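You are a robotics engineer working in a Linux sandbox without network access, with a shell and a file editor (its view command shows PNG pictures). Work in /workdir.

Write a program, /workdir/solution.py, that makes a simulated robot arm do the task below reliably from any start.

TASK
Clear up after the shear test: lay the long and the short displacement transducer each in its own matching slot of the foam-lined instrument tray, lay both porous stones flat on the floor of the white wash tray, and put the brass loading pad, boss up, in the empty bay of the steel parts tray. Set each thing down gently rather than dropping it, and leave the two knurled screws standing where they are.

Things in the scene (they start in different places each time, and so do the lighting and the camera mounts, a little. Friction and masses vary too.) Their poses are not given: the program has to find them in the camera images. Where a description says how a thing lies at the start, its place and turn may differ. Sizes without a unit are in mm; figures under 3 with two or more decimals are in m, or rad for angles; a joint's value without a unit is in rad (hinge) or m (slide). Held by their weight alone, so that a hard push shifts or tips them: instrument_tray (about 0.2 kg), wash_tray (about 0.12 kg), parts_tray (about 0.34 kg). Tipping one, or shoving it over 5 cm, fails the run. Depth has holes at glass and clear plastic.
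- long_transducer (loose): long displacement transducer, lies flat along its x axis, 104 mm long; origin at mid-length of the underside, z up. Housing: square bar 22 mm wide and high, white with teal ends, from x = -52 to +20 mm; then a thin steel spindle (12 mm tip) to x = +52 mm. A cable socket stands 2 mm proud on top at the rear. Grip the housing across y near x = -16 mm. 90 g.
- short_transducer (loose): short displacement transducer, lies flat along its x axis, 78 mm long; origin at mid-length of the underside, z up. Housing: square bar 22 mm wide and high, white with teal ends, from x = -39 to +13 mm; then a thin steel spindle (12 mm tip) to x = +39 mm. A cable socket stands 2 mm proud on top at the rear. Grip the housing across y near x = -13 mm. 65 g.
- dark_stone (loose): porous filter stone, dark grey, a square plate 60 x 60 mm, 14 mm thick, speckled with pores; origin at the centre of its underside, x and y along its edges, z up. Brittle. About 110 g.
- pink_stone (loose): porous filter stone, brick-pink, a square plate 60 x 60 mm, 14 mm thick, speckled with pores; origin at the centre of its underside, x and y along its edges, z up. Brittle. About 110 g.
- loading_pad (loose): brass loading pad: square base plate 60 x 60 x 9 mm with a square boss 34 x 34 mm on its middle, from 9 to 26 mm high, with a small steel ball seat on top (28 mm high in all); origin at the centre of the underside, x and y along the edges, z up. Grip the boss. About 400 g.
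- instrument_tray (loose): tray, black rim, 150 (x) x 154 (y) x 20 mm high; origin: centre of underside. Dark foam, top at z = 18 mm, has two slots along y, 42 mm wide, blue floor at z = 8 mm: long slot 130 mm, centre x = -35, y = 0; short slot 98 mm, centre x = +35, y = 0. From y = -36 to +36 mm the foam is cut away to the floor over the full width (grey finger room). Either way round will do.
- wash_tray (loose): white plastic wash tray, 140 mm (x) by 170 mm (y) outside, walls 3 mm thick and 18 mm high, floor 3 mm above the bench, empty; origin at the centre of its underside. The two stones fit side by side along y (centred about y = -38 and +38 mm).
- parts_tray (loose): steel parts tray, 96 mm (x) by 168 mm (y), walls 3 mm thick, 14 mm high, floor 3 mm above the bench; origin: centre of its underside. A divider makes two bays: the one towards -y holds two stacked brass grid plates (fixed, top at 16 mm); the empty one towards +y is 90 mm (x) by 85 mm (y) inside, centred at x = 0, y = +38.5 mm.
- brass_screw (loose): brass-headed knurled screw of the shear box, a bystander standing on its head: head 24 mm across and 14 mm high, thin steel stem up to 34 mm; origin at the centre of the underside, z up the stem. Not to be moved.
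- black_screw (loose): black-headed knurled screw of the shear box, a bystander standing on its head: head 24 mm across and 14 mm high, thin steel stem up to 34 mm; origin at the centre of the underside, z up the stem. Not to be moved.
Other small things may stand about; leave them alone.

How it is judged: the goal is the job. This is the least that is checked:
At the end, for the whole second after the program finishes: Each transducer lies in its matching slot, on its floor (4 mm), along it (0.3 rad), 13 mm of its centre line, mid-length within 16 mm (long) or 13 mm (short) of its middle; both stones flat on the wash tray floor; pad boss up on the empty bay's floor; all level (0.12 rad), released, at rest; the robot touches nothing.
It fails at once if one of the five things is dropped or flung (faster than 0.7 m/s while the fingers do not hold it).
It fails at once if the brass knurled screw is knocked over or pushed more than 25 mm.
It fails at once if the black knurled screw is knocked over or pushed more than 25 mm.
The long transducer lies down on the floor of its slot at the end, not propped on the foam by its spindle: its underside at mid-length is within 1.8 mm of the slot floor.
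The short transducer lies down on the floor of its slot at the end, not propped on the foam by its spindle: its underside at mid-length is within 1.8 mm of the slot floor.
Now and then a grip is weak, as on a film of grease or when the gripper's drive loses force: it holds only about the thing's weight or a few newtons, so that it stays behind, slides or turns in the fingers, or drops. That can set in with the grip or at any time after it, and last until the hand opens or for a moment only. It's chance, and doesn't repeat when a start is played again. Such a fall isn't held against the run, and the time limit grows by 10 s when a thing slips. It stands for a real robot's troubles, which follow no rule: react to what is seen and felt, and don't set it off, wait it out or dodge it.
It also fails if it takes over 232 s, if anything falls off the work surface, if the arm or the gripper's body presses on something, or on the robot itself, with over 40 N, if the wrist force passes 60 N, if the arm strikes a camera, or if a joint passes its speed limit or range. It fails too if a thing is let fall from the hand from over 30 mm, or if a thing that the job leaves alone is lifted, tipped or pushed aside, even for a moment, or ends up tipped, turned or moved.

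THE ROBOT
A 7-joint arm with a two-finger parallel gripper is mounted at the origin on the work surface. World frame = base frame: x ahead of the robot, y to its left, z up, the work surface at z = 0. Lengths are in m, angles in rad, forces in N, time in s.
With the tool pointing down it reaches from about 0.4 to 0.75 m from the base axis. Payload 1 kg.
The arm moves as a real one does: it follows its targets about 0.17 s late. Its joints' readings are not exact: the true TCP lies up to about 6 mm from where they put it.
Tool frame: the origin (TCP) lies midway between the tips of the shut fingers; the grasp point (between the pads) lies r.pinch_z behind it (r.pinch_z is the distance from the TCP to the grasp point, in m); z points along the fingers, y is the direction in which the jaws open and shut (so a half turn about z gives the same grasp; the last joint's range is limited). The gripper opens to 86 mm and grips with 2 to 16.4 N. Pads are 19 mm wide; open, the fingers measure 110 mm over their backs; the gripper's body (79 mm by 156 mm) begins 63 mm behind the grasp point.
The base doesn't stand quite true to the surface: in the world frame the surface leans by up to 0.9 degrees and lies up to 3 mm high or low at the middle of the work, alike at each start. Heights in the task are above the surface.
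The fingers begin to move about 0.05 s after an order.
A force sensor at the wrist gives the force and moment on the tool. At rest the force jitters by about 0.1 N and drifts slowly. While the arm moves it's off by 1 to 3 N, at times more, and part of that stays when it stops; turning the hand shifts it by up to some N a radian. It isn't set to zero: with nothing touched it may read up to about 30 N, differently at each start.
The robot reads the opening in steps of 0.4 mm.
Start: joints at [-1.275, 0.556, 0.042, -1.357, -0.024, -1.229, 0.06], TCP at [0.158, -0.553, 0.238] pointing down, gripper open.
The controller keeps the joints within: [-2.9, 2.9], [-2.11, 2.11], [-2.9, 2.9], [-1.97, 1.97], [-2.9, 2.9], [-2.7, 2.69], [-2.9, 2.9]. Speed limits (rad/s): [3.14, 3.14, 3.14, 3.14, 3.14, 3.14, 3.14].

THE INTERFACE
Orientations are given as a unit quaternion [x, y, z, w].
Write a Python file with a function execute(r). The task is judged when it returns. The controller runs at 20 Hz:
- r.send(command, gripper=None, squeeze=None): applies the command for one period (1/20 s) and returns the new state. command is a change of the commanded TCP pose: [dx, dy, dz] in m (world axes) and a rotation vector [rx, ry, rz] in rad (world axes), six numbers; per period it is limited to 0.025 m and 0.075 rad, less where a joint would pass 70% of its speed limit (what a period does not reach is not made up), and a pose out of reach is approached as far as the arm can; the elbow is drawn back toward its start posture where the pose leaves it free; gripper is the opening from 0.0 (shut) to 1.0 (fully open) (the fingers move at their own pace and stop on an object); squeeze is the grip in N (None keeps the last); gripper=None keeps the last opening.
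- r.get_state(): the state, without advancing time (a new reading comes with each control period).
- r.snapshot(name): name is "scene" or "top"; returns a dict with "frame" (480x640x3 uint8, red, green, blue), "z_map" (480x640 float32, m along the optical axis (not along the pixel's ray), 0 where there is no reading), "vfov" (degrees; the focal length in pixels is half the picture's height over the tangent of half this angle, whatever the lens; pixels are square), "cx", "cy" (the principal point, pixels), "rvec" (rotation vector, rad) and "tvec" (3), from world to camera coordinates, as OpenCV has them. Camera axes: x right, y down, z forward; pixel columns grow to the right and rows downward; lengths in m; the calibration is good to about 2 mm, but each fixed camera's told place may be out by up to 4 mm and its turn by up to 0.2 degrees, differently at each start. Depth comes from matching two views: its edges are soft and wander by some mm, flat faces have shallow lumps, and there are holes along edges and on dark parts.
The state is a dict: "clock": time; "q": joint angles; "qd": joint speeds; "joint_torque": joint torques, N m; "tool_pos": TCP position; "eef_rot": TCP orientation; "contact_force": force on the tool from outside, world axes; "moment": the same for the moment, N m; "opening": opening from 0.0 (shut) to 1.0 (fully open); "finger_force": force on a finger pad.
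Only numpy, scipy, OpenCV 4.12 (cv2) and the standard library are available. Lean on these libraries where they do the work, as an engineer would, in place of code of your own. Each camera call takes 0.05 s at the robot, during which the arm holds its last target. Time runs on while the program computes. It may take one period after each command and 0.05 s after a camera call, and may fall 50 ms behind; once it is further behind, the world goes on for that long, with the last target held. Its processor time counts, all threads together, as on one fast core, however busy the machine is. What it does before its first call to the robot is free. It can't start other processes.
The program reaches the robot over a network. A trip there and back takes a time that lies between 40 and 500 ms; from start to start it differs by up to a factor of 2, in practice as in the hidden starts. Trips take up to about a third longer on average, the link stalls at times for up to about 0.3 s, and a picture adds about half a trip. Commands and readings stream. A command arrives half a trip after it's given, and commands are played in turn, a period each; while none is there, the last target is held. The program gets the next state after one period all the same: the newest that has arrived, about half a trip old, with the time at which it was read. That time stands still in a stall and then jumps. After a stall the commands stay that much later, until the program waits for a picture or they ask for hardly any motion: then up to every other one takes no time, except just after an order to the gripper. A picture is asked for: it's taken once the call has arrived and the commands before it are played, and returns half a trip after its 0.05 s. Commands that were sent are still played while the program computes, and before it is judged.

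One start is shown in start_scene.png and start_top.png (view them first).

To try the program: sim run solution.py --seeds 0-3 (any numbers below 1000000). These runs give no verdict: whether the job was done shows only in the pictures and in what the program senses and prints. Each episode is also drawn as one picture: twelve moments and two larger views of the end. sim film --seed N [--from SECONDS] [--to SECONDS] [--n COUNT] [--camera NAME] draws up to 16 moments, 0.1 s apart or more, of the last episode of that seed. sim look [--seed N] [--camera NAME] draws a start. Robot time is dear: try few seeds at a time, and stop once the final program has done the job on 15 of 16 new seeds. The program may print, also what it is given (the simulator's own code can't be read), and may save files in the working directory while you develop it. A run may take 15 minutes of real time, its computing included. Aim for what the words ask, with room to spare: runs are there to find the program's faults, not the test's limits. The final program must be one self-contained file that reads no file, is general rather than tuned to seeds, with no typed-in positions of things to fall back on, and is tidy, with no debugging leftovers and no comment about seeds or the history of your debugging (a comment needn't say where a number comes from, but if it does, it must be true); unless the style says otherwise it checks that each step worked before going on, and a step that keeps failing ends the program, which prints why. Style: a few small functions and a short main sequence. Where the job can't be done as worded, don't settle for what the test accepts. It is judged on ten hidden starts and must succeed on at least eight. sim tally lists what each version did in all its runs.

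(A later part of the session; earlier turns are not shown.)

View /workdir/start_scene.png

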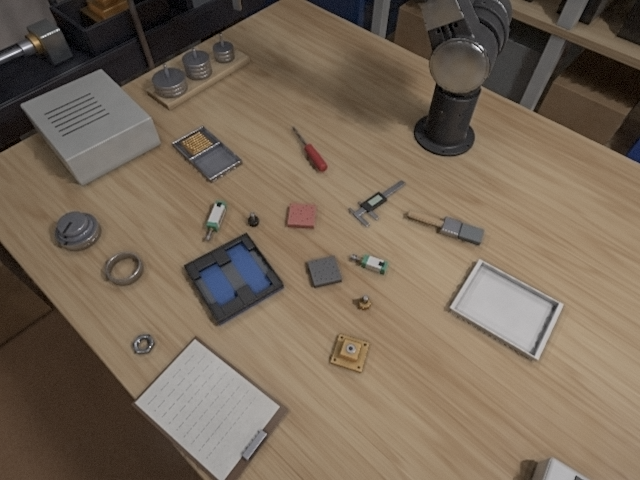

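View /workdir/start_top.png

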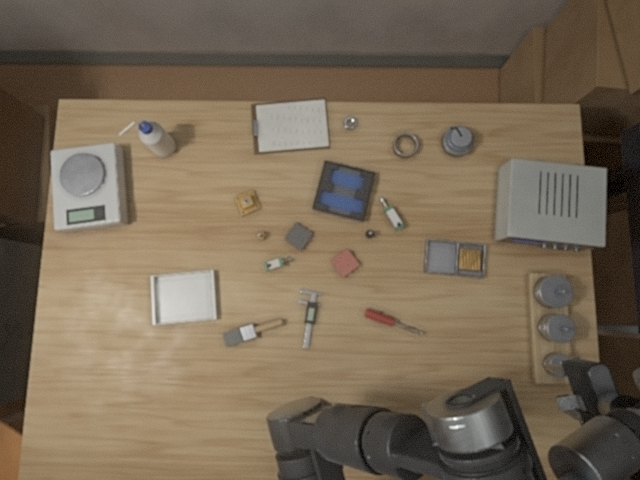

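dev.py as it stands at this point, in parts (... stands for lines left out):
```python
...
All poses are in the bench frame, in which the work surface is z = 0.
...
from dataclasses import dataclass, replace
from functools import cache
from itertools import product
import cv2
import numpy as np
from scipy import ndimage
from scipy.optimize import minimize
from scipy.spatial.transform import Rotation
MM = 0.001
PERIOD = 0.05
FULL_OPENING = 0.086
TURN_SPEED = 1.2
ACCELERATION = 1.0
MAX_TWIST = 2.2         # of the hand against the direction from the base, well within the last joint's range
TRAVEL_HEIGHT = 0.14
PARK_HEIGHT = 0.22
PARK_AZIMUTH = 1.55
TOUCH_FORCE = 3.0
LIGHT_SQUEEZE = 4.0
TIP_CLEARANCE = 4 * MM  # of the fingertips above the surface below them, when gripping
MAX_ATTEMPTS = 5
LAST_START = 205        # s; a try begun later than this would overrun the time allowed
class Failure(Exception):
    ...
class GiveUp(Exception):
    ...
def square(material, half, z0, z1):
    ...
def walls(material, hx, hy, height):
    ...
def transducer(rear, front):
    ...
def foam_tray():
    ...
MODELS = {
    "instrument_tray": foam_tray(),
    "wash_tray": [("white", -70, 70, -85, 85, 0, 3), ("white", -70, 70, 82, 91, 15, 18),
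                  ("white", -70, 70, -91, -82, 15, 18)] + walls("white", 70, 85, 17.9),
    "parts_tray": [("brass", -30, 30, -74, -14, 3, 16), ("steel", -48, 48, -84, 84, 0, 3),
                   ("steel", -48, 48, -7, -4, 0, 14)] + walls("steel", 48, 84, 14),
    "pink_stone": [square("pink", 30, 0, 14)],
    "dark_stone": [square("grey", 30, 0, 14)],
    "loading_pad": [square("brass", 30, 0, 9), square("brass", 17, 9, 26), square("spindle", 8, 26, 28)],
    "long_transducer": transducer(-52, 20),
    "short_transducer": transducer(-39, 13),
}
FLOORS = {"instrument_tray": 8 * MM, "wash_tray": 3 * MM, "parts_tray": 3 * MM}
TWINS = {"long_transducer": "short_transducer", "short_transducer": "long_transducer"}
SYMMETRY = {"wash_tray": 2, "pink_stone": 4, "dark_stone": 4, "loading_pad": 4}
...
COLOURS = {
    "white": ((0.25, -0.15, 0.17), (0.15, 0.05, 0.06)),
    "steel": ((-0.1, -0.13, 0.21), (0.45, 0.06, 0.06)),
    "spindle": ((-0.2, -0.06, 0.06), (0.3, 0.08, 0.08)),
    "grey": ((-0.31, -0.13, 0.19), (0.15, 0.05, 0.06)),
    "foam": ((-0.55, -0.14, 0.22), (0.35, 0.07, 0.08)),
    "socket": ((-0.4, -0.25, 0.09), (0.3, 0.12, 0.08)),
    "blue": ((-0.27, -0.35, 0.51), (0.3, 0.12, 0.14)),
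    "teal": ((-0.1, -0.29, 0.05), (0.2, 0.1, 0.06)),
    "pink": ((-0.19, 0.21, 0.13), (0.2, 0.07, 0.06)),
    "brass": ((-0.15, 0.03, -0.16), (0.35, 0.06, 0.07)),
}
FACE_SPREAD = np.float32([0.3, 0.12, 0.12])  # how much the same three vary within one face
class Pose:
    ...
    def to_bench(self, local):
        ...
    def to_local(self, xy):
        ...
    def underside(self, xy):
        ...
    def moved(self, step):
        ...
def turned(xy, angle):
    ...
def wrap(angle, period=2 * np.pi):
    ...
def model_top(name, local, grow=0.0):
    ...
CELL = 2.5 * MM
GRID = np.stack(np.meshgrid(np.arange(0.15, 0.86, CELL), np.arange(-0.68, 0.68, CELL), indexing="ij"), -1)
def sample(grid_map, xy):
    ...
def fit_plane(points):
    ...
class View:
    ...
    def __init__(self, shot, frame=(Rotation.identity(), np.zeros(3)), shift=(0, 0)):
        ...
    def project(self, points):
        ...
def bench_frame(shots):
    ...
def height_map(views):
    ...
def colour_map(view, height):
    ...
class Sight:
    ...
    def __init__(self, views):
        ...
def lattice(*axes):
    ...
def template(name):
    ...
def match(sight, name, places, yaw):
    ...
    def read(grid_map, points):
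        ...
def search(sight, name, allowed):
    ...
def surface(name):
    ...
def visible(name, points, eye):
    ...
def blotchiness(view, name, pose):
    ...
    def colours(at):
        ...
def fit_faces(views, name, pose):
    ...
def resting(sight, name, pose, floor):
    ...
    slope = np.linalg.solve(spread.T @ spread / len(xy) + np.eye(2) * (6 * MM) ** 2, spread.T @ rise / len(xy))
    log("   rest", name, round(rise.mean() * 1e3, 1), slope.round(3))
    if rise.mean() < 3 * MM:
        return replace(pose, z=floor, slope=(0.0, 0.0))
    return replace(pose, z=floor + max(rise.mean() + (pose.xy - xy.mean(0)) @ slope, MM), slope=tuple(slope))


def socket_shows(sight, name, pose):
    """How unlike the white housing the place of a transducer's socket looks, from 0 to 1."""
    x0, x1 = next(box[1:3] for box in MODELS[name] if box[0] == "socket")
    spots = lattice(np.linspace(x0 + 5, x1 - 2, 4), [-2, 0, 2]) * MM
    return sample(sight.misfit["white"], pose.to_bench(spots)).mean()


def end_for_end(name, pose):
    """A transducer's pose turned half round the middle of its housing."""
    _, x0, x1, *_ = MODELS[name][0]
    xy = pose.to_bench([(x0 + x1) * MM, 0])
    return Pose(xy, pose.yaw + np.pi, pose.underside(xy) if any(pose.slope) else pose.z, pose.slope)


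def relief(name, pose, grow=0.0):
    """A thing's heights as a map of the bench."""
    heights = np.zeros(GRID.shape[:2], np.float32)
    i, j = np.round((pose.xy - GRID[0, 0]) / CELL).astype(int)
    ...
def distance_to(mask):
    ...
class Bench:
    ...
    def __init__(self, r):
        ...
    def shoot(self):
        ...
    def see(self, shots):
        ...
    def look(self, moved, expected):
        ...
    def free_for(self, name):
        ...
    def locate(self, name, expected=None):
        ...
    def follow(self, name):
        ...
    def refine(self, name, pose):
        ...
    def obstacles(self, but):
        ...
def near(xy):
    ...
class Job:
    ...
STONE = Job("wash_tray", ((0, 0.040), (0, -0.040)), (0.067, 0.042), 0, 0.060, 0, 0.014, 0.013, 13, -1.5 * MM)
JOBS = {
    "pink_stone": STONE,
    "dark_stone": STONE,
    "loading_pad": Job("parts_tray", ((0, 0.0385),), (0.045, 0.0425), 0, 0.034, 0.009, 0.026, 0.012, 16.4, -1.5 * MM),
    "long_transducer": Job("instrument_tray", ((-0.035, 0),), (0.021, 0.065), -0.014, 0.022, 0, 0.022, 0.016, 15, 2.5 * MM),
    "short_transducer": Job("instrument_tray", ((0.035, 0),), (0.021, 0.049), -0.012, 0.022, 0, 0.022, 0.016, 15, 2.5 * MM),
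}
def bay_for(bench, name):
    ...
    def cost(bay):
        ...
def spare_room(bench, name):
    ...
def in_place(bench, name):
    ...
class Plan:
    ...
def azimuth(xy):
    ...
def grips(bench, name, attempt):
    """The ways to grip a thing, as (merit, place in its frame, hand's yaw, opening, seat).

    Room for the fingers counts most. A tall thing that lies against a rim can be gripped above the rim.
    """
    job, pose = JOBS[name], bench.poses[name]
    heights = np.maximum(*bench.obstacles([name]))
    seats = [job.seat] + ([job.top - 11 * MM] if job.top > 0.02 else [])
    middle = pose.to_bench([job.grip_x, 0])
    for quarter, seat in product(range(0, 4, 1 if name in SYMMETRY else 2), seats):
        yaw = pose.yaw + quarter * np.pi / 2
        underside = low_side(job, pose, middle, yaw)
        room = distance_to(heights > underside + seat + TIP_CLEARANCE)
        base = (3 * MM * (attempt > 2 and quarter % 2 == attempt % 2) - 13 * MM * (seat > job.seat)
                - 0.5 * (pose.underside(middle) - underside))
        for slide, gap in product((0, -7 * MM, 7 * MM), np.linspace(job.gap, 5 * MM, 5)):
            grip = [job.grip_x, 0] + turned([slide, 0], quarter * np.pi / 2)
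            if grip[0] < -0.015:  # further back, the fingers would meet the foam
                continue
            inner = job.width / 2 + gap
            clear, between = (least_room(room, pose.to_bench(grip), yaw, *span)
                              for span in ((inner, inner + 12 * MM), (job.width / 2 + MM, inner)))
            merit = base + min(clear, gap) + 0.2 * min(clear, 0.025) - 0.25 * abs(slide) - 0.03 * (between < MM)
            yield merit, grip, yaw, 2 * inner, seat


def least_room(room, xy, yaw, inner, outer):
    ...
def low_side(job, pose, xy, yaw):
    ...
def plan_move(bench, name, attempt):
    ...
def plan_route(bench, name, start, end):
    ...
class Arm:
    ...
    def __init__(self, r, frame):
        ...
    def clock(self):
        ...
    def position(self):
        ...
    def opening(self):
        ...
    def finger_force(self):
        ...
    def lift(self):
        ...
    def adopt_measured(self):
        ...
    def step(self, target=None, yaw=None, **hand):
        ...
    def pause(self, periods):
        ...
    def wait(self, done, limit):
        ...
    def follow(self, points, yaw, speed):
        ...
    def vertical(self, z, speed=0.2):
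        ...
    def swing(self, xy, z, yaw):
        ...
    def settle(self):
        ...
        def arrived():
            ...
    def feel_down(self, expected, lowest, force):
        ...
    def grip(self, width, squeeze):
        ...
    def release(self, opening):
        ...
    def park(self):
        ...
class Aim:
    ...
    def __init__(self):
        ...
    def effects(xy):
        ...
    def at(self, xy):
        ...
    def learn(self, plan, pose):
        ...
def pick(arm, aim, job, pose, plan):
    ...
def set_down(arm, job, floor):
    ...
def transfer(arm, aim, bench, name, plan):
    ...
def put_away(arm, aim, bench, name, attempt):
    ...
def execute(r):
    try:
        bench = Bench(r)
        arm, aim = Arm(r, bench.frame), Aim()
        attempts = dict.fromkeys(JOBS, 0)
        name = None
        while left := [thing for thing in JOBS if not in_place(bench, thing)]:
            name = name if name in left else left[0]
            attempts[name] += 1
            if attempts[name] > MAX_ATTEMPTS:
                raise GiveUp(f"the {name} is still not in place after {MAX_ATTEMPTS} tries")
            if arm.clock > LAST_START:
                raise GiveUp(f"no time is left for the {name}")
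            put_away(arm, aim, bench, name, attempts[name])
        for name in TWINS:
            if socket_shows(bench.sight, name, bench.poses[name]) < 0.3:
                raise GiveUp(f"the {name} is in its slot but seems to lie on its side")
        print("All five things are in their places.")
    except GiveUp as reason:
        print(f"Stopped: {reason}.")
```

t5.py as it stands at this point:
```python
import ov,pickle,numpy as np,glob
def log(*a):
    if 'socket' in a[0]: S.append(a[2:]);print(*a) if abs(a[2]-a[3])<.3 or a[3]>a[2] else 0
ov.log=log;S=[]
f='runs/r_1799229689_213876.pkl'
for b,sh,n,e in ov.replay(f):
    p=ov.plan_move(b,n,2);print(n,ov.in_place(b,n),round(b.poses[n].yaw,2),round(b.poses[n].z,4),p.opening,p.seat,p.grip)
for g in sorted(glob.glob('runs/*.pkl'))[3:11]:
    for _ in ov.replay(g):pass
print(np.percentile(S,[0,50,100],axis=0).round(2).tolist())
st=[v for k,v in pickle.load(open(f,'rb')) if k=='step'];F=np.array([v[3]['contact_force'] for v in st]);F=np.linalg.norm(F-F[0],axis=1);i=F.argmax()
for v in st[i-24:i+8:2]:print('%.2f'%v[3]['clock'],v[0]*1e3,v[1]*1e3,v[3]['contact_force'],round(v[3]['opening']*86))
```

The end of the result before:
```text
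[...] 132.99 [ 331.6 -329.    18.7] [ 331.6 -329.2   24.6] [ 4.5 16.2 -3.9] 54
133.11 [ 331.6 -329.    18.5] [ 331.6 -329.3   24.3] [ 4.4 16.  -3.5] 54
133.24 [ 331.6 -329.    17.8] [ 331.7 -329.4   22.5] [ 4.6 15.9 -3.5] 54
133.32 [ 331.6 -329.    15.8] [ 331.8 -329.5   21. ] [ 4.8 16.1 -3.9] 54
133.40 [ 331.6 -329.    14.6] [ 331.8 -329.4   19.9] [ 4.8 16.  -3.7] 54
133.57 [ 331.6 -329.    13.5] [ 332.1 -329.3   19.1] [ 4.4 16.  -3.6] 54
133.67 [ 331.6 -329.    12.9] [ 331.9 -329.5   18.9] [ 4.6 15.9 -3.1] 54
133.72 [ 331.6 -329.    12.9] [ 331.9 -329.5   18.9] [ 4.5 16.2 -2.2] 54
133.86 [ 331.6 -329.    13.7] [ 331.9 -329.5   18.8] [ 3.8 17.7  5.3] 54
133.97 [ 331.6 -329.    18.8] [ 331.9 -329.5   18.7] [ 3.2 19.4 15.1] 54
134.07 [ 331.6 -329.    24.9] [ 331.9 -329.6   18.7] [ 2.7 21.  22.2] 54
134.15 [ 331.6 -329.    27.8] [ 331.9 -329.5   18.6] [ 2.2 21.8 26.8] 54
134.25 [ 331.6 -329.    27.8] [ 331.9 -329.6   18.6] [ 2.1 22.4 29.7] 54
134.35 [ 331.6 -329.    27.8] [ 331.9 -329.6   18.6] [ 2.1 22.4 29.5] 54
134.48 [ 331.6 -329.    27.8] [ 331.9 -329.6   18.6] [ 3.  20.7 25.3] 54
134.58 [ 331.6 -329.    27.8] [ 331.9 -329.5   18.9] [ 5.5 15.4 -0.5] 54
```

```bash
cd /workdir; python3 - <<'E'
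s=open('dev.py').read()
def rep(a,b):
    global s
    assert a in s,a
    s=s.replace(a,b)
a=s.index('def socket_shows');b=s.index('def end_for_end')
s=s[:a]+'''def socket_shows(sight, name, pose):
    """How much darker than its housing a transducer is where its socket should be (in log brightness)."""
    x0, x1 = next(box[1:3] for box in MODELS[name] if box[0] == "socket")

    def brightness(first, last):
        xy = pose.to_bench(lattice(np.linspace(first, last, 4), [-2, 0, 2]) * MM)
        points = np.c_[xy, pose.underside(xy) + 23 * MM]
        return np.mean([cv2.remap(view.colour, view.project(points)[None], None, cv2.INTER_LINEAR)[..., 0] for view in sight.views])

    return brightness(x1 + 5, x1 + 13) - brightness(x0 + 6, x1 - 2)


'''+s[b:]
rep("13 * MM * (seat","17 * MM * (seat")
open('dev.py','w').write(s)
E
sed -i '/^st=/,$d; s/abs(a\[2\]-a\[3\])<.3/abs(a[2]-a[3])<.2/' t5.py; OMP_NUM_THREADS=1 python3 t5.py
```

```text
pink_stone True 1.67 0.003 0.08199999999999999 0 [0. 0.]
dark_stone False 0.13 0.0128 0.086 0 [0. 0.]
dark_stone True 1.67 0.003 0.08199999999999999 0 [0. 0.]
loading_pad True 0.16 0.003 0.058 0.009 [0. 0.]
   socket long_transducer 0.16 0.27
long_transducer False 4.95 0.008 0.054 0.011 [-0.  0.]
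long_transducer False 4.93 0.008 0.0375 0 [-0.  0.]
long_transducer True 4.94 0.008 0.0375 0 [-0.  0.]
short_transducer False 4.95 0.0115 0.054 0.011 [-0.  0.]
short_transducer False 4.94 0.0109 0.054 0.011 [-0.  0.]
[[0.16, -0.04], [0.72, -0.0], [0.89, 0.27]]
```

```bash
cd /workdir; sed -i 's/bench.poses\[name\]) < 0.3:/bench.poses[name]) < 0.12:/' dev.py
cat > clean.py <<'E'
import re
open('solution.py','w').write(''.join(l for l in open('dev.py') if not re.match(r'\s+(log|record)\(',l)))
E
python3 clean.py; (cat dev.py inject.py; echo "OFF={'long_transducer':(0,-24),'short_transducer':(22,0)}"; cat hooks.py) > inj2.py; sim run inj2.py --seeds 13
```

```bash
cd /workdir; sed -n '1,130p' solution.py
```

```bash
cd /workdir; sed -n '320,900p' solution.py
```

```text
seed 13: ran (165.35 s, 5.42 s of it while the program computed)
  peaks (forces smoothed over 0.04 s; joint_speed as a share of its limit): {'wrist_N': 15.55, 'joint_speed': 0.47}
  printed:
    pink_stone t 3.2 pick [0.48  0.018] -1.41 place [ 0.508 -0.317] -1.8 open 0.086 [0. 0.] seat 0
      settle short [-0.4 -3.8  2.9] [ 0.1   0.7  -0.04 -1.87  0.04 -0.56  1.45]
      touch -1.7 t 14.2
      grip 60.3 13.0
      down -0.2 t 26.9
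      trays [[408.0, 413.7], [499.5, -355.8], [688.8, 116.9]]
      31 s  pink_stone, try 1: in place, 10.8 mm to spare
      miss along/across [-1.4  1.1] aim [ 1.7  3.2 -3.2  1.4]
    dark_stone t 31.0 pick [0.599 0.351] -0.9 place [ 0.49  -0.395] -1.8 open 0.086 [0. 0.] seat 0
      touch None t 41.1
      grip 60.3 13.0
      down -0.7 t 54.1
      trays [[408.2, 413.6], [499.2, -356.1], [688.8, 116.8]]
      58 s  dark_stone, try 1: in place, 10.8 mm to spare
      miss along/across [-0.4  0.3] aim [ 2.5  3.1 -3.2  1.5]
    loading_pad t 57.9 pick [ 0.472 -0.129] -1.56 place [0.688 0.155] -1.54 open 0.058 [0. 0.] seat 0.009
      touch None t 66.4
      grip 34.3 16.3
      down 0.3 t 76.2
      trays [[408.2, 413.6], [499.3, -356.2], [688.8, 116.7]]
      81 s  loading_pad, try 1: in place, 12.1 mm to spare
      miss along/across [ 0.1 -0.5] aim [ 2.8  3.2 -3.2  1.5]
    INJECT long_transducer (0, -24)
    long_transducer t 81.0 pick [ 0.523 -0.226] -0.46 place [0.364 0.44 ] -1.27 open 0.038 [-0.014  0.   ] seat 0
      touch None t 91.4
      grip 22.0 14.8
    long_transducer: it slipped out of the fingers
      trays [[408.2, 413.6], [499.3, -356.2], [688.8, 116.7]]
      97 s  long_transducer, try 1: not in place, -628.3 mm to spare
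    long_transducer t 96.7 pick [ 0.523 -0.223] -0.5 place [0.371 0.417] -1.27 open 0.038 [-0.014  0.   ] seat 0
      touch None t 105.6
      grip 22.0 14.9
      down 1.0 t 116.1
      trays [[408.2, 413.7], [499.3, -356.2], [688.8, 116.7]]
     121 s  long_transducer, try 2: in place, 8.7 mm to spare
      miss along/across [-1.1  0.7] aim [ 2.7  3.1 -3.3  1.5]
    INJECT short_transducer (22, 0)
    short_transducer t 120.6 pick [0.533 0.127] 1.66 place [0.459 0.442] 1.87 open 0.054 [-0.012  0.   ] seat 0
      touch None t 129.8
      grip 22.0 15.0
      down 8.5 t 137.5
      down again 7.6 t 139.2
      trays [[408.9, 413.9], [499.3, -356.2], [688.8, 116.7]]
     143 s  short_transducer, try 1: not in place, -13.6 mm to spare
      miss along/across [-0.8 24.2] aim [ 2.7  3.7 -3.1  1.5]
    short_transducer t 143.1 pick [0.436 0.434] 1.99 place [0.446 0.412] 1.86 open 0.038 [-0.012  0.   ] seat 0
      touch None t 151.1
      grip 22.0 15.0
      down 4.6 t 157.1
      down again 1.2 t 158.4
      trays [[409.0, 413.9], [499.3, -356.2], [688.8, 116.7]]
     162 s  short_transducer, try 2: in place, 8.2 mm to spare
      miss along/across [0.8 1. ] aim [ 2.7  3.7 -3.1  1.5]
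    Stopped: the short_transducer is in its slot but seems to lie on its side.
    /workdir/runs/r_1799230260_212229.pkl
seed 13 drawn, picture: /workdir/pics/film_26_13.png
1 run
```

```text
"""Clear up after the shear test: put two transducers, two stones and a loading pad in their trays.

Things are found by matching box models to a colour and height map of the bench, and then to
the edges in both pictures. Heights are found by touch. After each move the program looks again,
and whatever is not in its place (it slipped, or was set down badly) is picked up anew.
All poses are in the bench frame, in which the work surface is z = 0.
"""
from dataclasses import dataclass, replace
from functools import cache
from itertools import product

import cv2
import numpy as np
from scipy import ndimage
from scipy.optimize import minimize
from scipy.spatial.transform import Rotation

MM = 0.001
PERIOD = 0.05
FULL_OPENING = 0.086
TURN_SPEED = 1.2
ACCELERATION = 1.0
MAX_TWIST = 2.2         # of the hand against the direction from the base, well within the last joint's range
TRAVEL_HEIGHT = 0.14
PARK_HEIGHT = 0.22
PARK_AZIMUTH = 1.55
TOUCH_FORCE = 3.0
LIGHT_SQUEEZE = 4.0
TIP_CLEARANCE = 4 * MM  # of the fingertips above the surface below them, when gripping
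MAX_ATTEMPTS = 5
LAST_START = 205        # s; a try begun later than this would overrun the time allowed


class Failure(Exception):
    """A try went wrong, and another one may work."""


class GiveUp(Exception):
    """The job cannot go on."""


# ---------------------------------------------------------------- models
# A model is a list of boxes: (material, x0, x1, y0, y1, z0, z1) in mm, in the thing's own frame.
# The search for a thing starts from the colour of its first box.

def square(material, half, z0, z1):
    return (material, -half, half, -half, half, z0, z1)


def walls(material, hx, hy, height):
    return [(material, -hx, 3 - hx, -hy, hy, 0, height), (material, hx - 3, hx, -hy, hy, 0, height),
            (material, -hx, hx, -hy, 3 - hy, 0, height), (material, -hx, hx, hy - 3, hy, 0, height)]


def transducer(rear, front):
    return [("white", rear + 9, front - 10, -11, 11, 0, 22), ("teal", rear, rear + 9, -11, 11, 0, 22),
            ("teal", front - 10, front, -11, 11, 0, 22), ("socket", rear + 6, rear + 17, -5, 5, 22, 24),
            ("spindle", front, -rear - 12, -3, 3, 8, 14), ("spindle", -rear - 12, -rear, -5, 5, 6, 16)]


def foam_tray():
    boxes = [("blue", -56, -14, -65, 65, 7, 8), ("blue", 14, 56, -49, 49, 7, 8), ("foam", -75, 75, -77, 77, 0, 7.9)]
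    for x0, x1, start in ((-72, -56, 36), (-56, -14, 65), (-14, 14, 36), (14, 56, 49), (56, 72, 36)):
        boxes += [("foam", x0, x1, start, 74, 8, 18), ("foam", x0, x1, -74, -start, 8, 18)]
    return boxes + walls("foam", 75, 77, 20)


MODELS = {
    "instrument_tray": foam_tray(),
    "wash_tray": [("white", -70, 70, -85, 85, 0, 3), ("white", -70, 70, 82, 91, 15, 18),
                  ("white", -70, 70, -91, -82, 15, 18)] + walls("white", 70, 85, 17.9),
    "parts_tray": [("brass", -30, 30, -74, -14, 3, 16), ("steel", -48, 48, -84, 84, 0, 3),
                   ("steel", -48, 48, -7, -4, 0, 14)] + walls("steel", 48, 84, 14),
    "pink_stone": [square("pink", 30, 0, 14)],
    "dark_stone": [square("grey", 30, 0, 14)],
    "loading_pad": [square("brass", 30, 0, 9), square("brass", 17, 9, 26), square("spindle", 8, 26, 28)],
    "long_transducer": transducer(-52, 20),
    "short_transducer": transducer(-39, 13),
}
FLOORS = {"instrument_tray": 8 * MM, "wash_tray": 3 * MM, "parts_tray": 3 * MM}
TWINS = {"long_transducer": "short_transducer", "short_transducer": "long_transducer"}
SYMMETRY = {"wash_tray": 2, "pink_stone": 4, "dark_stone": 4, "loading_pad": 4}

# Colour relative to the bench's, as log green, log red/green and log blue/green: (means, spreads).
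COLOURS = {
    "white": ((0.25, -0.15, 0.17), (0.15, 0.05, 0.06)),
    "steel": ((-0.1, -0.13, 0.21), (0.45, 0.06, 0.06)),
    "spindle": ((-0.2, -0.06, 0.06), (0.3, 0.08, 0.08)),
    "grey": ((-0.31, -0.13, 0.19), (0.15, 0.05, 0.06)),
    "foam": ((-0.55, -0.14, 0.22), (0.35, 0.07, 0.08)),
    "socket": ((-0.4, -0.25, 0.09), (0.3, 0.12, 0.08)),
    "blue": ((-0.27, -0.35, 0.51), (0.3, 0.12, 0.14)),
    "teal": ((-0.1, -0.29, 0.05), (0.2, 0.1, 0.06)),
    "pink": ((-0.19, 0.21, 0.13), (0.2, 0.07, 0.06)),
    "brass": ((-0.15, 0.03, -0.16), (0.35, 0.06, 0.07)),
}
FACE_SPREAD = np.float32([0.3, 0.12, 0.12])  # how much the same three vary within one face


@dataclass
class Pose:
    """Where a thing lies: its origin, its turn, and the slope of its underside along x and y."""
    xy: np.ndarray
    yaw: float
    z: float = 0.0
    slope: tuple = (0.0, 0.0)

    def to_bench(self, local):
        return self.xy + turned(local, self.yaw)

    def to_local(self, xy):
        return turned(xy - self.xy, -self.yaw)

    def underside(self, xy):
        return self.z + (xy - self.xy) @ self.slope

    def moved(self, step):
        return replace(self, xy=self.xy + step[:2], yaw=self.yaw + step[2])


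def turned(xy, angle):
    xy = np.asarray(xy, float)
    x, y, c, s = xy[..., 0], xy[..., 1], np.cos(angle), np.sin(angle)
    return np.stack([c * x - s * y, s * x + c * y], -1)


def wrap(angle, period=2 * np.pi):
    return (angle + period / 2) % period - period / 2
```

```text

def blotchiness(view, name, pose):
    """A cost of poses near the given one: how far the picture under each face strays from that face's colour."""
    points, normals, areas, kinds = surface(name)
    eye = np.r_[pose.to_local(view.place[:2]), view.place[2] - pose.z]
    trust = 0.3 + 0.7 * normals[:, 2]  # side faces are easily taken for shadows
    weights = trust * areas * (normals @ eye) / np.linalg.norm(eye) ** 3
    seen = weights > 0
    seen[seen] = visible(name, points[seen], eye)
    points, weights, kinds = points[seen], weights[seen], kinds[seen]

    def colours(at):
        xy = at.to_bench(points[:, :2])
        pixels = view.project(np.c_[xy, at.underside(xy) + points[:, 2]])
        return cv2.remap(view.colour, pixels[None], None, cv2.INTER_LINEAR)[0] / FACE_SPREAD

    usual = colours(pose)
    for kind in np.unique(kinds):
        usual[kinds == kind] = np.median(usual[kinds == kind], axis=0)
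    return lambda at: weights @ (1 - 1 / (1 + (colours(at) - usual) ** 2 @ np.ones(3)))


def fit_faces(views, name, pose):
    """The pose, near a rough one, at which the model's faces cover evenly coloured parts of the pictures."""
    unit = np.array([MM, MM, MM / np.abs(surface(name)[0]).max()])
    for reach in (3, 1.5, 1):
        costs = [blotchiness(view, name, pose) for view in views]
        best = minimize(lambda step: sum(cost(pose.moved(step * unit)) for cost in costs), np.zeros(3), method="Nelder-Mead",
                        options={"initial_simplex": reach * np.eye(4, 3, -1), "xatol": reach / 8, "fatol": np.inf})
        pose = pose.moved(best.x * unit)
    return pose


def resting(sight, name, pose, floor):
    """The pose with its height: flat on the floor, unless depth shows the thing raised or leaning."""
    local = lattice(*[np.arange(-52, 53, 2) * MM] * 2)
    top = model_top(name, local)[0].reshape(53, 53)
    level = (ndimage.minimum_filter(top, 5) > 8 * MM) & (ndimage.morphological_gradient(top, 5) < 3 * MM)
    xy = pose.to_bench(local[level.ravel()])
    rise = sample(sight.height, xy) - top[level] - floor
    spread = xy - xy.mean(0)
    slope = np.linalg.solve(spread.T @ spread / len(xy) + np.eye(2) * (6 * MM) ** 2, spread.T @ rise / len(xy))
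    if rise.mean() < 3 * MM:
        return replace(pose, z=floor, slope=(0.0, 0.0))
    return replace(pose, z=floor + max(rise.mean() + (pose.xy - xy.mean(0)) @ slope, MM), slope=tuple(slope))


def socket_shows(sight, name, pose):
    """How much darker than its housing a transducer is where its socket should be (in log brightness)."""
    x0, x1 = next(box[1:3] for box in MODELS[name] if box[0] == "socket")

    def brightness(first, last):
        xy = pose.to_bench(lattice(np.linspace(first, last, 4), [-2, 0, 2]) * MM)
        points = np.c_[xy, pose.underside(xy) + 23 * MM]
        return np.mean([cv2.remap(view.colour, view.project(points)[None], None, cv2.INTER_LINEAR)[..., 0] for view in sight.views])

    return brightness(x1 + 5, x1 + 13) - brightness(x0 + 6, x1 - 2)


def end_for_end(name, pose):
    """A transducer's pose turned half round the middle of its housing."""
    _, x0, x1, *_ = MODELS[name][0]
    xy = pose.to_bench([(x0 + x1) * MM, 0])
    return Pose(xy, pose.yaw + np.pi, pose.underside(xy) if any(pose.slope) else pose.z, pose.slope)


def relief(name, pose, grow=0.0):
    """A thing's heights as a map of the bench."""
    heights = np.zeros(GRID.shape[:2], np.float32)
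    i, j = np.round((pose.xy - GRID[0, 0]) / CELL).astype(int)
    crop = np.s_[max(i - 55, 0):i + 55, max(j - 55, 0):j + 55]
    top, index = model_top(name, pose.to_local(GRID[crop]), grow)
    heights[crop] = np.where(index >= 0, top + pose.underside(GRID[crop]), 0)
    return heights


def distance_to(mask):
    return cv2.distanceTransform(np.uint8(~mask), cv2.DIST_L2, 5) * CELL


class Bench:
    """Where everything lies, as last seen."""

    def __init__(self, r):
        self.r = r
        shots = self.shoot()
        self.frame = bench_frame(shots)
        self.shifts = np.zeros((2, 2))
        self.poses = {}
        self.see(shots)
        for name in MODELS:
            self.locate(name)
        # Each camera's calibration is a little out; both are shifted to meet half-way.
        fits = [[fit_faces([view], name, pose).xy for view in self.sight.views] for name, pose in self.poses.items()]
        apart = np.median([b - a for a, b in fits], axis=0)
        self.shifts = np.array([apart, -apart]) / 2
        self.see(shots)
        for name in MODELS:
            self.locate(name)

    def shoot(self):
        shots = [self.r.snapshot(camera) for camera in ("top", "scene")]
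        return shots

    def see(self, shots):
        self.sight = Sight([View(shot, self.frame, shift) for shot, shift in zip(shots, self.shifts)])

    def look(self, moved, expected):
        """Look again after one thing was handled; it is sought first where it is expected."""
        self.see(self.shoot())
        for name in MODELS:
            if name != moved:
                self.follow(name)
        self.locate(moved, expected)

    def free_for(self, name):
        """The part of the map in which to seek a thing: in reach, and not where its look-alike is."""
        allowed = np.abs(np.linalg.norm(GRID, axis=-1) - 0.57) < 0.25
        twin = TWINS.get(name)
        return allowed & (relief(twin, self.poses[twin], 3 * MM) == 0) if twin in self.poses else allowed

    def locate(self, name, expected=None):
        allowed, score = self.free_for(name), 0
        if expected is not None:
            pose, score = search(self.sight, name, allowed & near(expected))
        if score < 0.72:
            pose, score = search(self.sight, name, allowed)
        if score < 0.55:
            raise GiveUp(f"cannot find the {name}")
        self.refine(name, pose)

    def follow(self, name):
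        """Update a thing that should not have moved far; if it is hidden, it keeps its pose."""
        pose = self.poses[name]
        if name not in FLOORS:
            pose, score = search(self.sight, name, self.free_for(name) & near(pose.xy))
            if score < 0.65:
                return
        self.refine(name, pose)

    def refine(self, name, pose):
        if name not in FLOORS:
            floor = max(z * (model_top(tray, self.poses[tray].to_local(pose.xy[None]))[1][0] >= 0) for tray, z in FLOORS.items())
            pose = resting(self.sight, name, pose, floor)
        pose = fit_faces(self.sight.views, name, pose)
        if name in TWINS:
            other = fit_faces(self.sight.views, name, end_for_end(name, pose))
            pose = max(pose, other, key=lambda p: socket_shows(self.sight, name, p))
        self.poses[name] = pose

    def obstacles(self, but):
        """Height maps of the known things (but those named), and of all else that stands about."""
        known = np.max([relief(name, pose, CELL / 2) for name, pose in self.poses.items() if name not in but], axis=0)
        explained = np.any([relief(name, pose, 8 * MM) > 0 for name, pose in self.poses.items()], axis=0)
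        flat_metal = self.sight.misfit["steel"] < 0.3
        other = np.maximum(self.sight.height, 7 * MM * flat_metal) * ~explained
        solid = cv2.morphologyEx(np.uint8(other > 5.5 * MM), cv2.MORPH_OPEN, np.ones((3, 3)))
        return known, other * solid


def near(xy):
    return np.linalg.norm(GRID - xy, axis=-1) < 0.045


# ---------------------------------------------------------------- the job, and plans for it

@dataclass
class Job:
    """How a thing is gripped and where it goes."""
    tray: str
    bays: tuple       # centres of its possible places, in the tray's frame
    room: tuple       # half the size of such a place
    grip_x: float     # the grip's place along the thing's x axis
    width: float      # the thing's width there
    seat: float       # height of the ledge that the fingertips come down on
    top: float        # height of the gripped faces' upper edge
    gap: float        # the widest useful gap between each open finger and the thing
    squeeze: float
    margin: float     # the least room it must have all round; below 0 it may touch the sides


STONE = Job("wash_tray", ((0, 0.040), (0, -0.040)), (0.067, 0.042), 0, 0.060, 0, 0.014, 0.013, 13, -1.5 * MM)
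JOBS = {
    "pink_stone": STONE,
    "dark_stone": STONE,
    "loading_pad": Job("parts_tray", ((0, 0.0385),), (0.045, 0.0425), 0, 0.034, 0.009, 0.026, 0.012, 16.4, -1.5 * MM),
    "long_transducer": Job("instrument_tray", ((-0.035, 0),), (0.021, 0.065), -0.014, 0.022, 0, 0.022, 0.016, 15, 2.5 * MM),
    "short_transducer": Job("instrument_tray", ((0.035, 0),), (0.021, 0.049), -0.012, 0.022, 0, 0.022, 0.016, 15, 2.5 * MM),
}


def bay_for(bench, name):
    """The centre of a thing's place in its tray's frame: the nearest one that no other thing has."""
    job = JOBS[name]
    tray = bench.poses[job.tray]
    others = [tray.to_local(bench.poses[other].xy) for other in JOBS if other != name]

    def cost(bay):
        taken = any((np.abs(xy - bay) < job.room).all() for xy in others)
        return taken, np.linalg.norm(tray.to_local(bench.poses[name].xy) - bay)

    return np.array(min(job.bays, key=cost))


def spare_room(bench, name):
    """The least distance from a thing to the sides of its place; below 0 it reaches past them."""
    job = JOBS[name]
    corners = bench.poses[name].to_bench(np.vstack([lattice(box[1:3], box[3:5]) for box in MODELS[name]]) * MM)
    return (job.room - np.abs(bench.poses[job.tray].to_local(corners) - bay_for(bench, name))).min()


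def in_place(bench, name):
    """Whether a thing lies flat on the floor of its place, and a transducer along it."""
    job, pose = JOBS[name], bench.poses[name]
    straight = name not in TWINS or abs(wrap(pose.yaw - bench.poses[job.tray].yaw - np.pi / 2, np.pi)) < 0.15
    return pose.z == FLOORS[job.tray] and spare_room(bench, name) > job.margin and straight


@dataclass
class Plan:
    """The hand's place and turn for picking and for placing, and how far it opens."""
    pick: np.ndarray
    pick_yaw: float
    place: np.ndarray
    place_yaw: float
    opening: float
    grip: np.ndarray  # the grip's place in the thing's frame
    seat: float       # the height above its underside that the fingertips stay clear of


def azimuth(xy):
    return np.arctan2(xy[1], xy[0])


def grips(bench, name, attempt):
    """The ways to grip a thing, as (merit, place in its frame, hand's yaw, opening, seat).

    Room for the fingers counts most. A tall thing that lies against a rim can be gripped above the rim.
    """
    job, pose = JOBS[name], bench.poses[name]
    heights = np.maximum(*bench.obstacles([name]))
    seats = [job.seat] + ([job.top - 11 * MM] if job.top > 0.02 else [])
    middle = pose.to_bench([job.grip_x, 0])
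    for quarter, seat in product(range(0, 4, 1 if name in SYMMETRY else 2), seats):
        yaw = pose.yaw + quarter * np.pi / 2
        underside = low_side(job, pose, middle, yaw)
        room = distance_to(heights > underside + seat + TIP_CLEARANCE)
        base = (3 * MM * (attempt > 2 and quarter % 2 == attempt % 2) - 17 * MM * (seat > job.seat)
                - 0.5 * (pose.underside(middle) - underside))
        for slide, gap in product((0, -7 * MM, 7 * MM), np.linspace(job.gap, 5 * MM, 5)):
            grip = [job.grip_x, 0] + turned([slide, 0], quarter * np.pi / 2)
            if grip[0] < -0.015:  # further back, the fingers would meet the foam
                continue
            inner = job.width / 2 + gap
            clear, between = (least_room(room, pose.to_bench(grip), yaw, *span)
                              for span in ((inner, inner + 12 * MM), (job.width / 2 + MM, inner)))
            merit = base + min(clear, gap) + 0.2 * min(clear, 0.025) - 0.25 * abs(slide) - 0.03 * (between < MM)
            yield merit, grip, yaw, 2 * inner, seat


def least_room(room, xy, yaw, inner, outer):
    """The least of a map over two strips as wide as the pads, on both sides of a hand at xy."""
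    strip = lattice(np.linspace(-0.0095, 0.0095, 5), np.linspace(inner, outer, 7))
    return sample(room, xy + turned(np.vstack([strip, -strip]), yaw)).min()


def low_side(job, pose, xy, yaw):
    """The height of a thing's underside at the lower of the two faces that a hand at xy grips."""
    return max(pose.underside(xy) - abs(turned([0, job.width / 2], yaw) @ pose.slope), 0)


def plan_move(bench, name, attempt):
    """Choose a grip and the way round to lay the thing down; less turning is better."""
    pose, tray = bench.poses[name], bench.poses[JOBS[name].tray]
    goal = tray.to_bench(bay_for(bench, name))
    options = []
    for (merit, grip, yaw, opening, seat), side in product(grips(bench, name, attempt), (-1, 1)):
        start = pose.to_bench(grip)
        twists = wrap(np.array([yaw - azimuth(start), tray.yaw + side * np.pi / 2 - azimuth(goal)]))
        pick_yaw, place_yaw = twists + [azimuth(start), azimuth(goal)]
        end = goal + turned(grip, pose.yaw + place_yaw - pick_yaw)
        turning = abs(place_yaw - pick_yaw) + abs(twists[1] - twists[0]) + 0.3 * abs(twists[0])
        if np.abs(twists).max() < MAX_TWIST:
            options.append((merit - 0.3 * MM * turning, Plan(start, pick_yaw, end, place_yaw, opening, grip, seat)))
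    return max(options, key=lambda option: option[0])[1]


def plan_route(bench, name, start, end):
    """A curve for carrying that keeps away from other things, and the height that clears what it passes."""
    known, other = bench.obstacles([name, JOBS[name].tray])
    radius = np.linalg.norm(GRID, axis=-1)
    cost = (1 + 40 * np.exp(-(distance_to(other > 0) / 0.06) ** 2) + 8 * np.exp(-(distance_to(known > 0) / 0.05) ** 2)
            + 3000 * np.maximum(np.abs(radius - 0.58) - 0.15, 0))
    s = np.linspace(0, 1, 60)[:, None]
    bends = lattice(np.linspace(-0.6, 0.6, 25), np.linspace(-0.2, 0.2, 9), np.linspace(-0.1, 0.1, 5))
    aside = bends @ np.sin(np.pi * s * [1, 2, 3]).T
    routes = start + s * (end - start) + aside[..., None] * turned(end - start, np.pi / 2)
    lengths = np.linalg.norm(np.diff(routes, axis=1), axis=-1)
    route = routes[(sample(cost, routes[:, 1:]) * lengths).sum(1).argmin()]
    tallest = sample(ndimage.maximum_filter(np.maximum(known, other), 49), route).max()
    return route, max(tallest, 0.020) + 0.022


# ---------------------------------------------------------------- the arm

class Arm:
    """Moves the downward-pointing hand in the bench frame, keeping track of what it has commanded."""

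    def __init__(self, r, frame):
        self.r, self.frame = r, frame
        self.state = r.get_state()
        self.holding = False
        self.adopt_measured()

    @property
    def clock(self):
        return self.state["clock"]

    @property
    def position(self):
        return self.frame[0].inv().apply(self.state["tool_pos"] - self.frame[1])

    @property
    def opening(self):
        return self.state["opening"] * FULL_OPENING

    @property
    def finger_force(self):
        return self.state["finger_force"]

    @property
    def lift(self):
        return self.state["contact_force"][2]

    def adopt_measured(self):
        self.target = self.position
        self.rotation = Rotation.from_quat(self.state["eef_rot"])
        heading = azimuth((self.frame[0].inv() * self.rotation).apply([1, 0, 0]))
        self.yaw = azimuth(self.target) + wrap(heading - azimuth(self.target))

    def step(self, target=None, yaw=None, **hand):
        """One control period towards a target; without one the arm stays where it is."""
        command = np.zeros(6)
        if target is not None:
            command[:3] = self.frame[0].apply(target - self.target)
            self.target = np.array(target)
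        if yaw is not None:
            rotation = self.frame[0] * Rotation.from_euler("xz", [np.pi, yaw])
            command[3:] = (rotation * self.rotation.inv()).as_rotvec()
            self.rotation, self.yaw = rotation, yaw
        self.state = self.r.send(command, **hand)
        if self.holding and self.opening < 3 * MM:
            self.holding = False
            raise Failure("it slipped out of the fingers")

    def pause(self, periods):
        for _ in range(periods):
            self.step()

    def wait(self, done, limit):
        """Stand still until done() holds (True) or the time limit has passed (False)."""
        start = self.clock
        while self.clock < start + limit:
            self.step()
            if done():
                return True
        return False

    def follow(self, points, yaw, speed):
        """Run smoothly through the points, turning evenly to the yaw."""
        points = np.vstack([self.target, points])
        along = np.r_[0, np.cumsum(np.linalg.norm(np.diff(points, axis=0), axis=1))]
        duration = max(1.5 * along[-1] / speed, 1.5 * abs(yaw - self.yaw) / TURN_SPEED, (6 * along[-1] / ACCELERATION) ** 0.5)
        first_yaw = self.yaw
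        for t in np.linspace(0, 1, int(duration / PERIOD) + 3)[1:]:
            s = t * t * (3 - 2 * t)
            self.step([np.interp(s * along[-1], along, axis) for axis in points.T], first_yaw + s * (yaw - first_yaw))

    def vertical(self, z, speed=0.2):
        self.follow([*self.target[:2], z], self.yaw, speed)

    def swing(self, xy, z, yaw):
        """Travel round the base."""
        s = np.linspace(0, 1, 40)[1:, None]
        start = np.r_[np.hypot(*self.target[:2]), azimuth(self.target), self.target[2]]
        radius, angle, height = (start + s * (np.r_[np.hypot(*xy), azimuth(xy), z] - start)).T
        self.follow(np.c_[radius * np.cos(angle), radius * np.sin(angle), height], yaw, 0.46)

    def settle(self):
        """Wait until the hand rests at its target, and make up for what the controller fell short."""
        goal, yaw, errors = self.target, self.yaw, []

        def arrived():
            errors.append(np.linalg.norm(self.position - goal))
            return len(errors) >= 3 and max(errors[-3:]) < 2 * MM

        for _ in range(3):
            if self.wait(arrived, 1.8):
                return
            self.adopt_measured()
            self.follow(goal, yaw, 0.1)
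        if np.linalg.norm(self.position - goal) > 4 * MM:
            raise GiveUp(f"the arm cannot reach {goal.round(3)}")

    def feel_down(self, expected, lowest, force):
        """Go down to `lowest`; returns the height at which the hand stalled or its lift passed `force`, if any.

        The readings come late, so the command may lead the measured height only by a little.
        That bounds the force of a touch, and the more so where one is expected.
        """
        reached, since = self.position[2], self.clock
        while (z := self.position[2]) > lowest + 1.2 * MM:
            if z < reached - 0.5 * MM:
                reached, since = z, self.clock
            if self.lift > force or self.clock > since + 3:
                return z
            allowed = max(z - 6 * MM, min(expected + MM, z - 2 * MM), lowest)
            self.step(self.target - [0, 0, np.clip(self.target[2] - allowed, 0, MM)])
        return None

    def grip(self, width, squeeze):
        """Shut the fingers gently on a thing, once more if the grip is weak or of the wrong width."""
        wide = self.opening
        for _ in range(2):
            for opening in np.linspace(wide, width - 10 * MM, 10):
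                self.step(gripper=opening / FULL_OPENING, squeeze=squeeze)
            self.step(gripper=0.0)
            self.wait(lambda: self.finger_force > 0.7 * squeeze, 2.0)
            self.pause(3)
            self.holding = self.finger_force > 0.7 * squeeze and abs(self.opening - width) < 2 * MM
            if self.holding:
                return
            self.release(wide)
        raise Failure("the fingers got no proper grip")

    def release(self, opening):
        """Open the fingers; if something stops them, they ease off so as not to lift it by their backs."""
        self.holding, shut = False, self.opening
        self.step(gripper=opening / FULL_OPENING)
        if not self.wait(lambda: self.opening > opening - 3 * MM, 2.0):
            if self.opening < shut + MM:
                self.vertical(self.position[2] + 8 * MM)
                if not self.wait(lambda: self.opening > shut + MM, 2.0):
                    raise GiveUp("the fingers do not open")
            self.step(gripper=(self.opening + shut) / 2 / FULL_OPENING)
            self.pause(6)

    def park(self):
        """Rise and swing out of the cameras' way, to the nearer side."""
        self.vertical(TRAVEL_HEIGHT, 0.25)
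        side = np.copysign(PARK_AZIMUTH, self.target[1])
        self.swing(turned([0.55, 0], side), PARK_HEIGHT, side + np.clip(self.yaw - azimuth(self.target), -1, 1))
        self.pause(4)


# ---------------------------------------------------------------- picking and placing

class Aim:
    """How far the fingertips truly are from where they are sent, as the cameras and the bench have it."""

    def __init__(self):
        self.z, self.touched = 0.0, False  # z is found by touching the bench at the first pick
        self.terms = np.array([1.7, 3.2, -3.2, 1.4]) * MM  # usual for this arm; see `effects`
        self.doubt = np.diag(np.array([2.5, 2.5, 1.2, 1.0]) * MM) ** 2

    @staticmethod
    def effects(xy):
        """The level offset at a place for each term: along x, along y, away from the base, and a slight turn."""
        return np.c_[np.eye(2), xy / np.linalg.norm(xy), turned(xy - [0.55, 0], np.pi / 2) / 0.3]

    def at(self, xy):
        """Where to send the hand for it to come to xy."""
        return xy - self.effects(xy) @ self.terms

    def learn(self, plan, pose):
        """A Kalman update from where a thing came to lie.

        The jaws centre a thing across the grip; along the grip it keeps the offset it was picked with.
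        """
        axes = turned(np.eye(2), plan.place_yaw)
        model = axes @ self.effects(plan.place)
        model[0] -= turned([1, 0], plan.pick_yaw) @ self.effects(plan.pick)
        miss = axes @ (pose.to_bench(plan.grip) - plan.place)
        spread = model @ self.doubt @ model.T + np.eye(2) * (2 * MM) ** 2
        if miss @ np.linalg.solve(spread, miss) < 3.5 ** 2:  # a wider miss is a slip, not the arm's doing
            gain = self.doubt @ model.T @ np.linalg.inv(spread)
            self.terms = self.terms + gain @ miss
            self.doubt = self.doubt - gain @ model @ self.doubt


def pick(arm, aim, job, pose, plan):
    """Grip a thing; returns the height of the fingertips above its underside."""
    underside = low_side(job, pose, plan.pick, plan.pick_yaw) + aim.z
    ledge, top = underside + plan.seat, underside + job.top
    arm.step(gripper=plan.opening / FULL_OPENING)
    arm.swing(aim.at(plan.pick), TRAVEL_HEIGHT, plan.pick_yaw)
    arm.vertical(top + (0.006 if aim.touched else 0.010) + 0.06 * np.hypot(*pose.slope))
    arm.settle()
    touch = arm.feel_down(ledge, ledge + (TIP_CLEARANCE if aim.touched else -0.010), arm.lift + TOUCH_FORCE)
    if touch is not None:
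        if touch > top - 7 * MM:
            raise Failure("a finger came down on something")
        if not aim.touched:
            aim.z, aim.touched, underside = touch - ledge, True, touch - plan.seat
        # Joint friction keeps the fingers pressed down unless they are first drawn well clear.
        for z in (touch + 9 * MM, touch + TIP_CLEARANCE):
            arm.vertical(z)
            arm.settle()
    arm.grip(job.width, job.squeeze)
    return arm.position[2] - underside


def set_down(arm, job, floor):
    """Lower the held thing until it rests, with the fingertips expected at the height `floor`, and let go."""
    arm.vertical(floor + 0.021, 0.08)
    arm.settle()
    free = arm.lift
    touch = arm.feel_down(floor, floor - 9 * MM, free + TOUCH_FORCE)
    if touch is not None and touch > floor + 3.5 * MM:
        # It has slid or turned in the fingers, or caught on an edge: a light grip lets it come down flat.
        arm.step(squeeze=LIGHT_SQUEEZE)
        arm.wait(lambda: arm.finger_force < LIGHT_SQUEEZE + 1, 1.5)
        arm.pause(4)
        touch = arm.feel_down(floor, floor - 2 * MM, free + 8)
    arm.vertical(arm.position[2] + 2.5 * MM)
    arm.release(job.width + 12 * MM)


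def transfer(arm, aim, bench, name, plan):
    job = JOBS[name]
    route, height = plan_route(bench, name, plan.pick, plan.place)
    tips = pick(arm, aim, job, bench.poses[name], plan) + aim.z
    carry = max(height, bench.poses[name].z + 0.025) + tips
    arm.vertical(carry, 0.08)
    arm.follow([[*aim.at(xy), carry] for xy in route], plan.place_yaw, 0.25)
    set_down(arm, job, FLOORS[job.tray] + tips)


def put_away(arm, aim, bench, name, attempt):
    """One try at moving a thing to its place, and a look at what came of it."""
    plan = plan_move(bench, name, attempt)
    try:
        transfer(arm, aim, bench, name, plan)
        smooth = True
    except Failure as trouble:
        print(f"{name}: {trouble}")
        smooth = False
    let_go = arm.target[:2]
    arm.park()
    bench.look(name, let_go)
    print(f"{arm.clock:4.0f} s  {name}, try {attempt}: {'in place' if in_place(bench, name) else 'not in place'}, "
          f"{spare_room(bench, name) / MM:.1f} mm to spare")
    if smooth and not any(bench.poses[name].slope):
        aim.learn(plan, bench.poses[name])


def execute(r):
    try:
        bench = Bench(r)
        arm, aim = Arm(r, bench.frame), Aim()
        attempts = dict.fromkeys(JOBS, 0)
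        name = None
        while left := [thing for thing in JOBS if not in_place(bench, thing)]:
            name = name if name in left else left[0]
            attempts[name] += 1
            if attempts[name] > MAX_ATTEMPTS:
                raise GiveUp(f"the {name} is still not in place after {MAX_ATTEMPTS} tries")
            if arm.clock > LAST_START:
                raise GiveUp(f"no time is left for the {name}")
            put_away(arm, aim, bench, name, attempts[name])
        for name in TWINS:
            if socket_shows(bench.sight, name, bench.poses[name]) < 0.12:
                raise GiveUp(f"the {name} is in its slot but seems to lie on its side")
        print("All five things are in their places.")
    except GiveUp as reason:
        print(f"Stopped: {reason}.")
```

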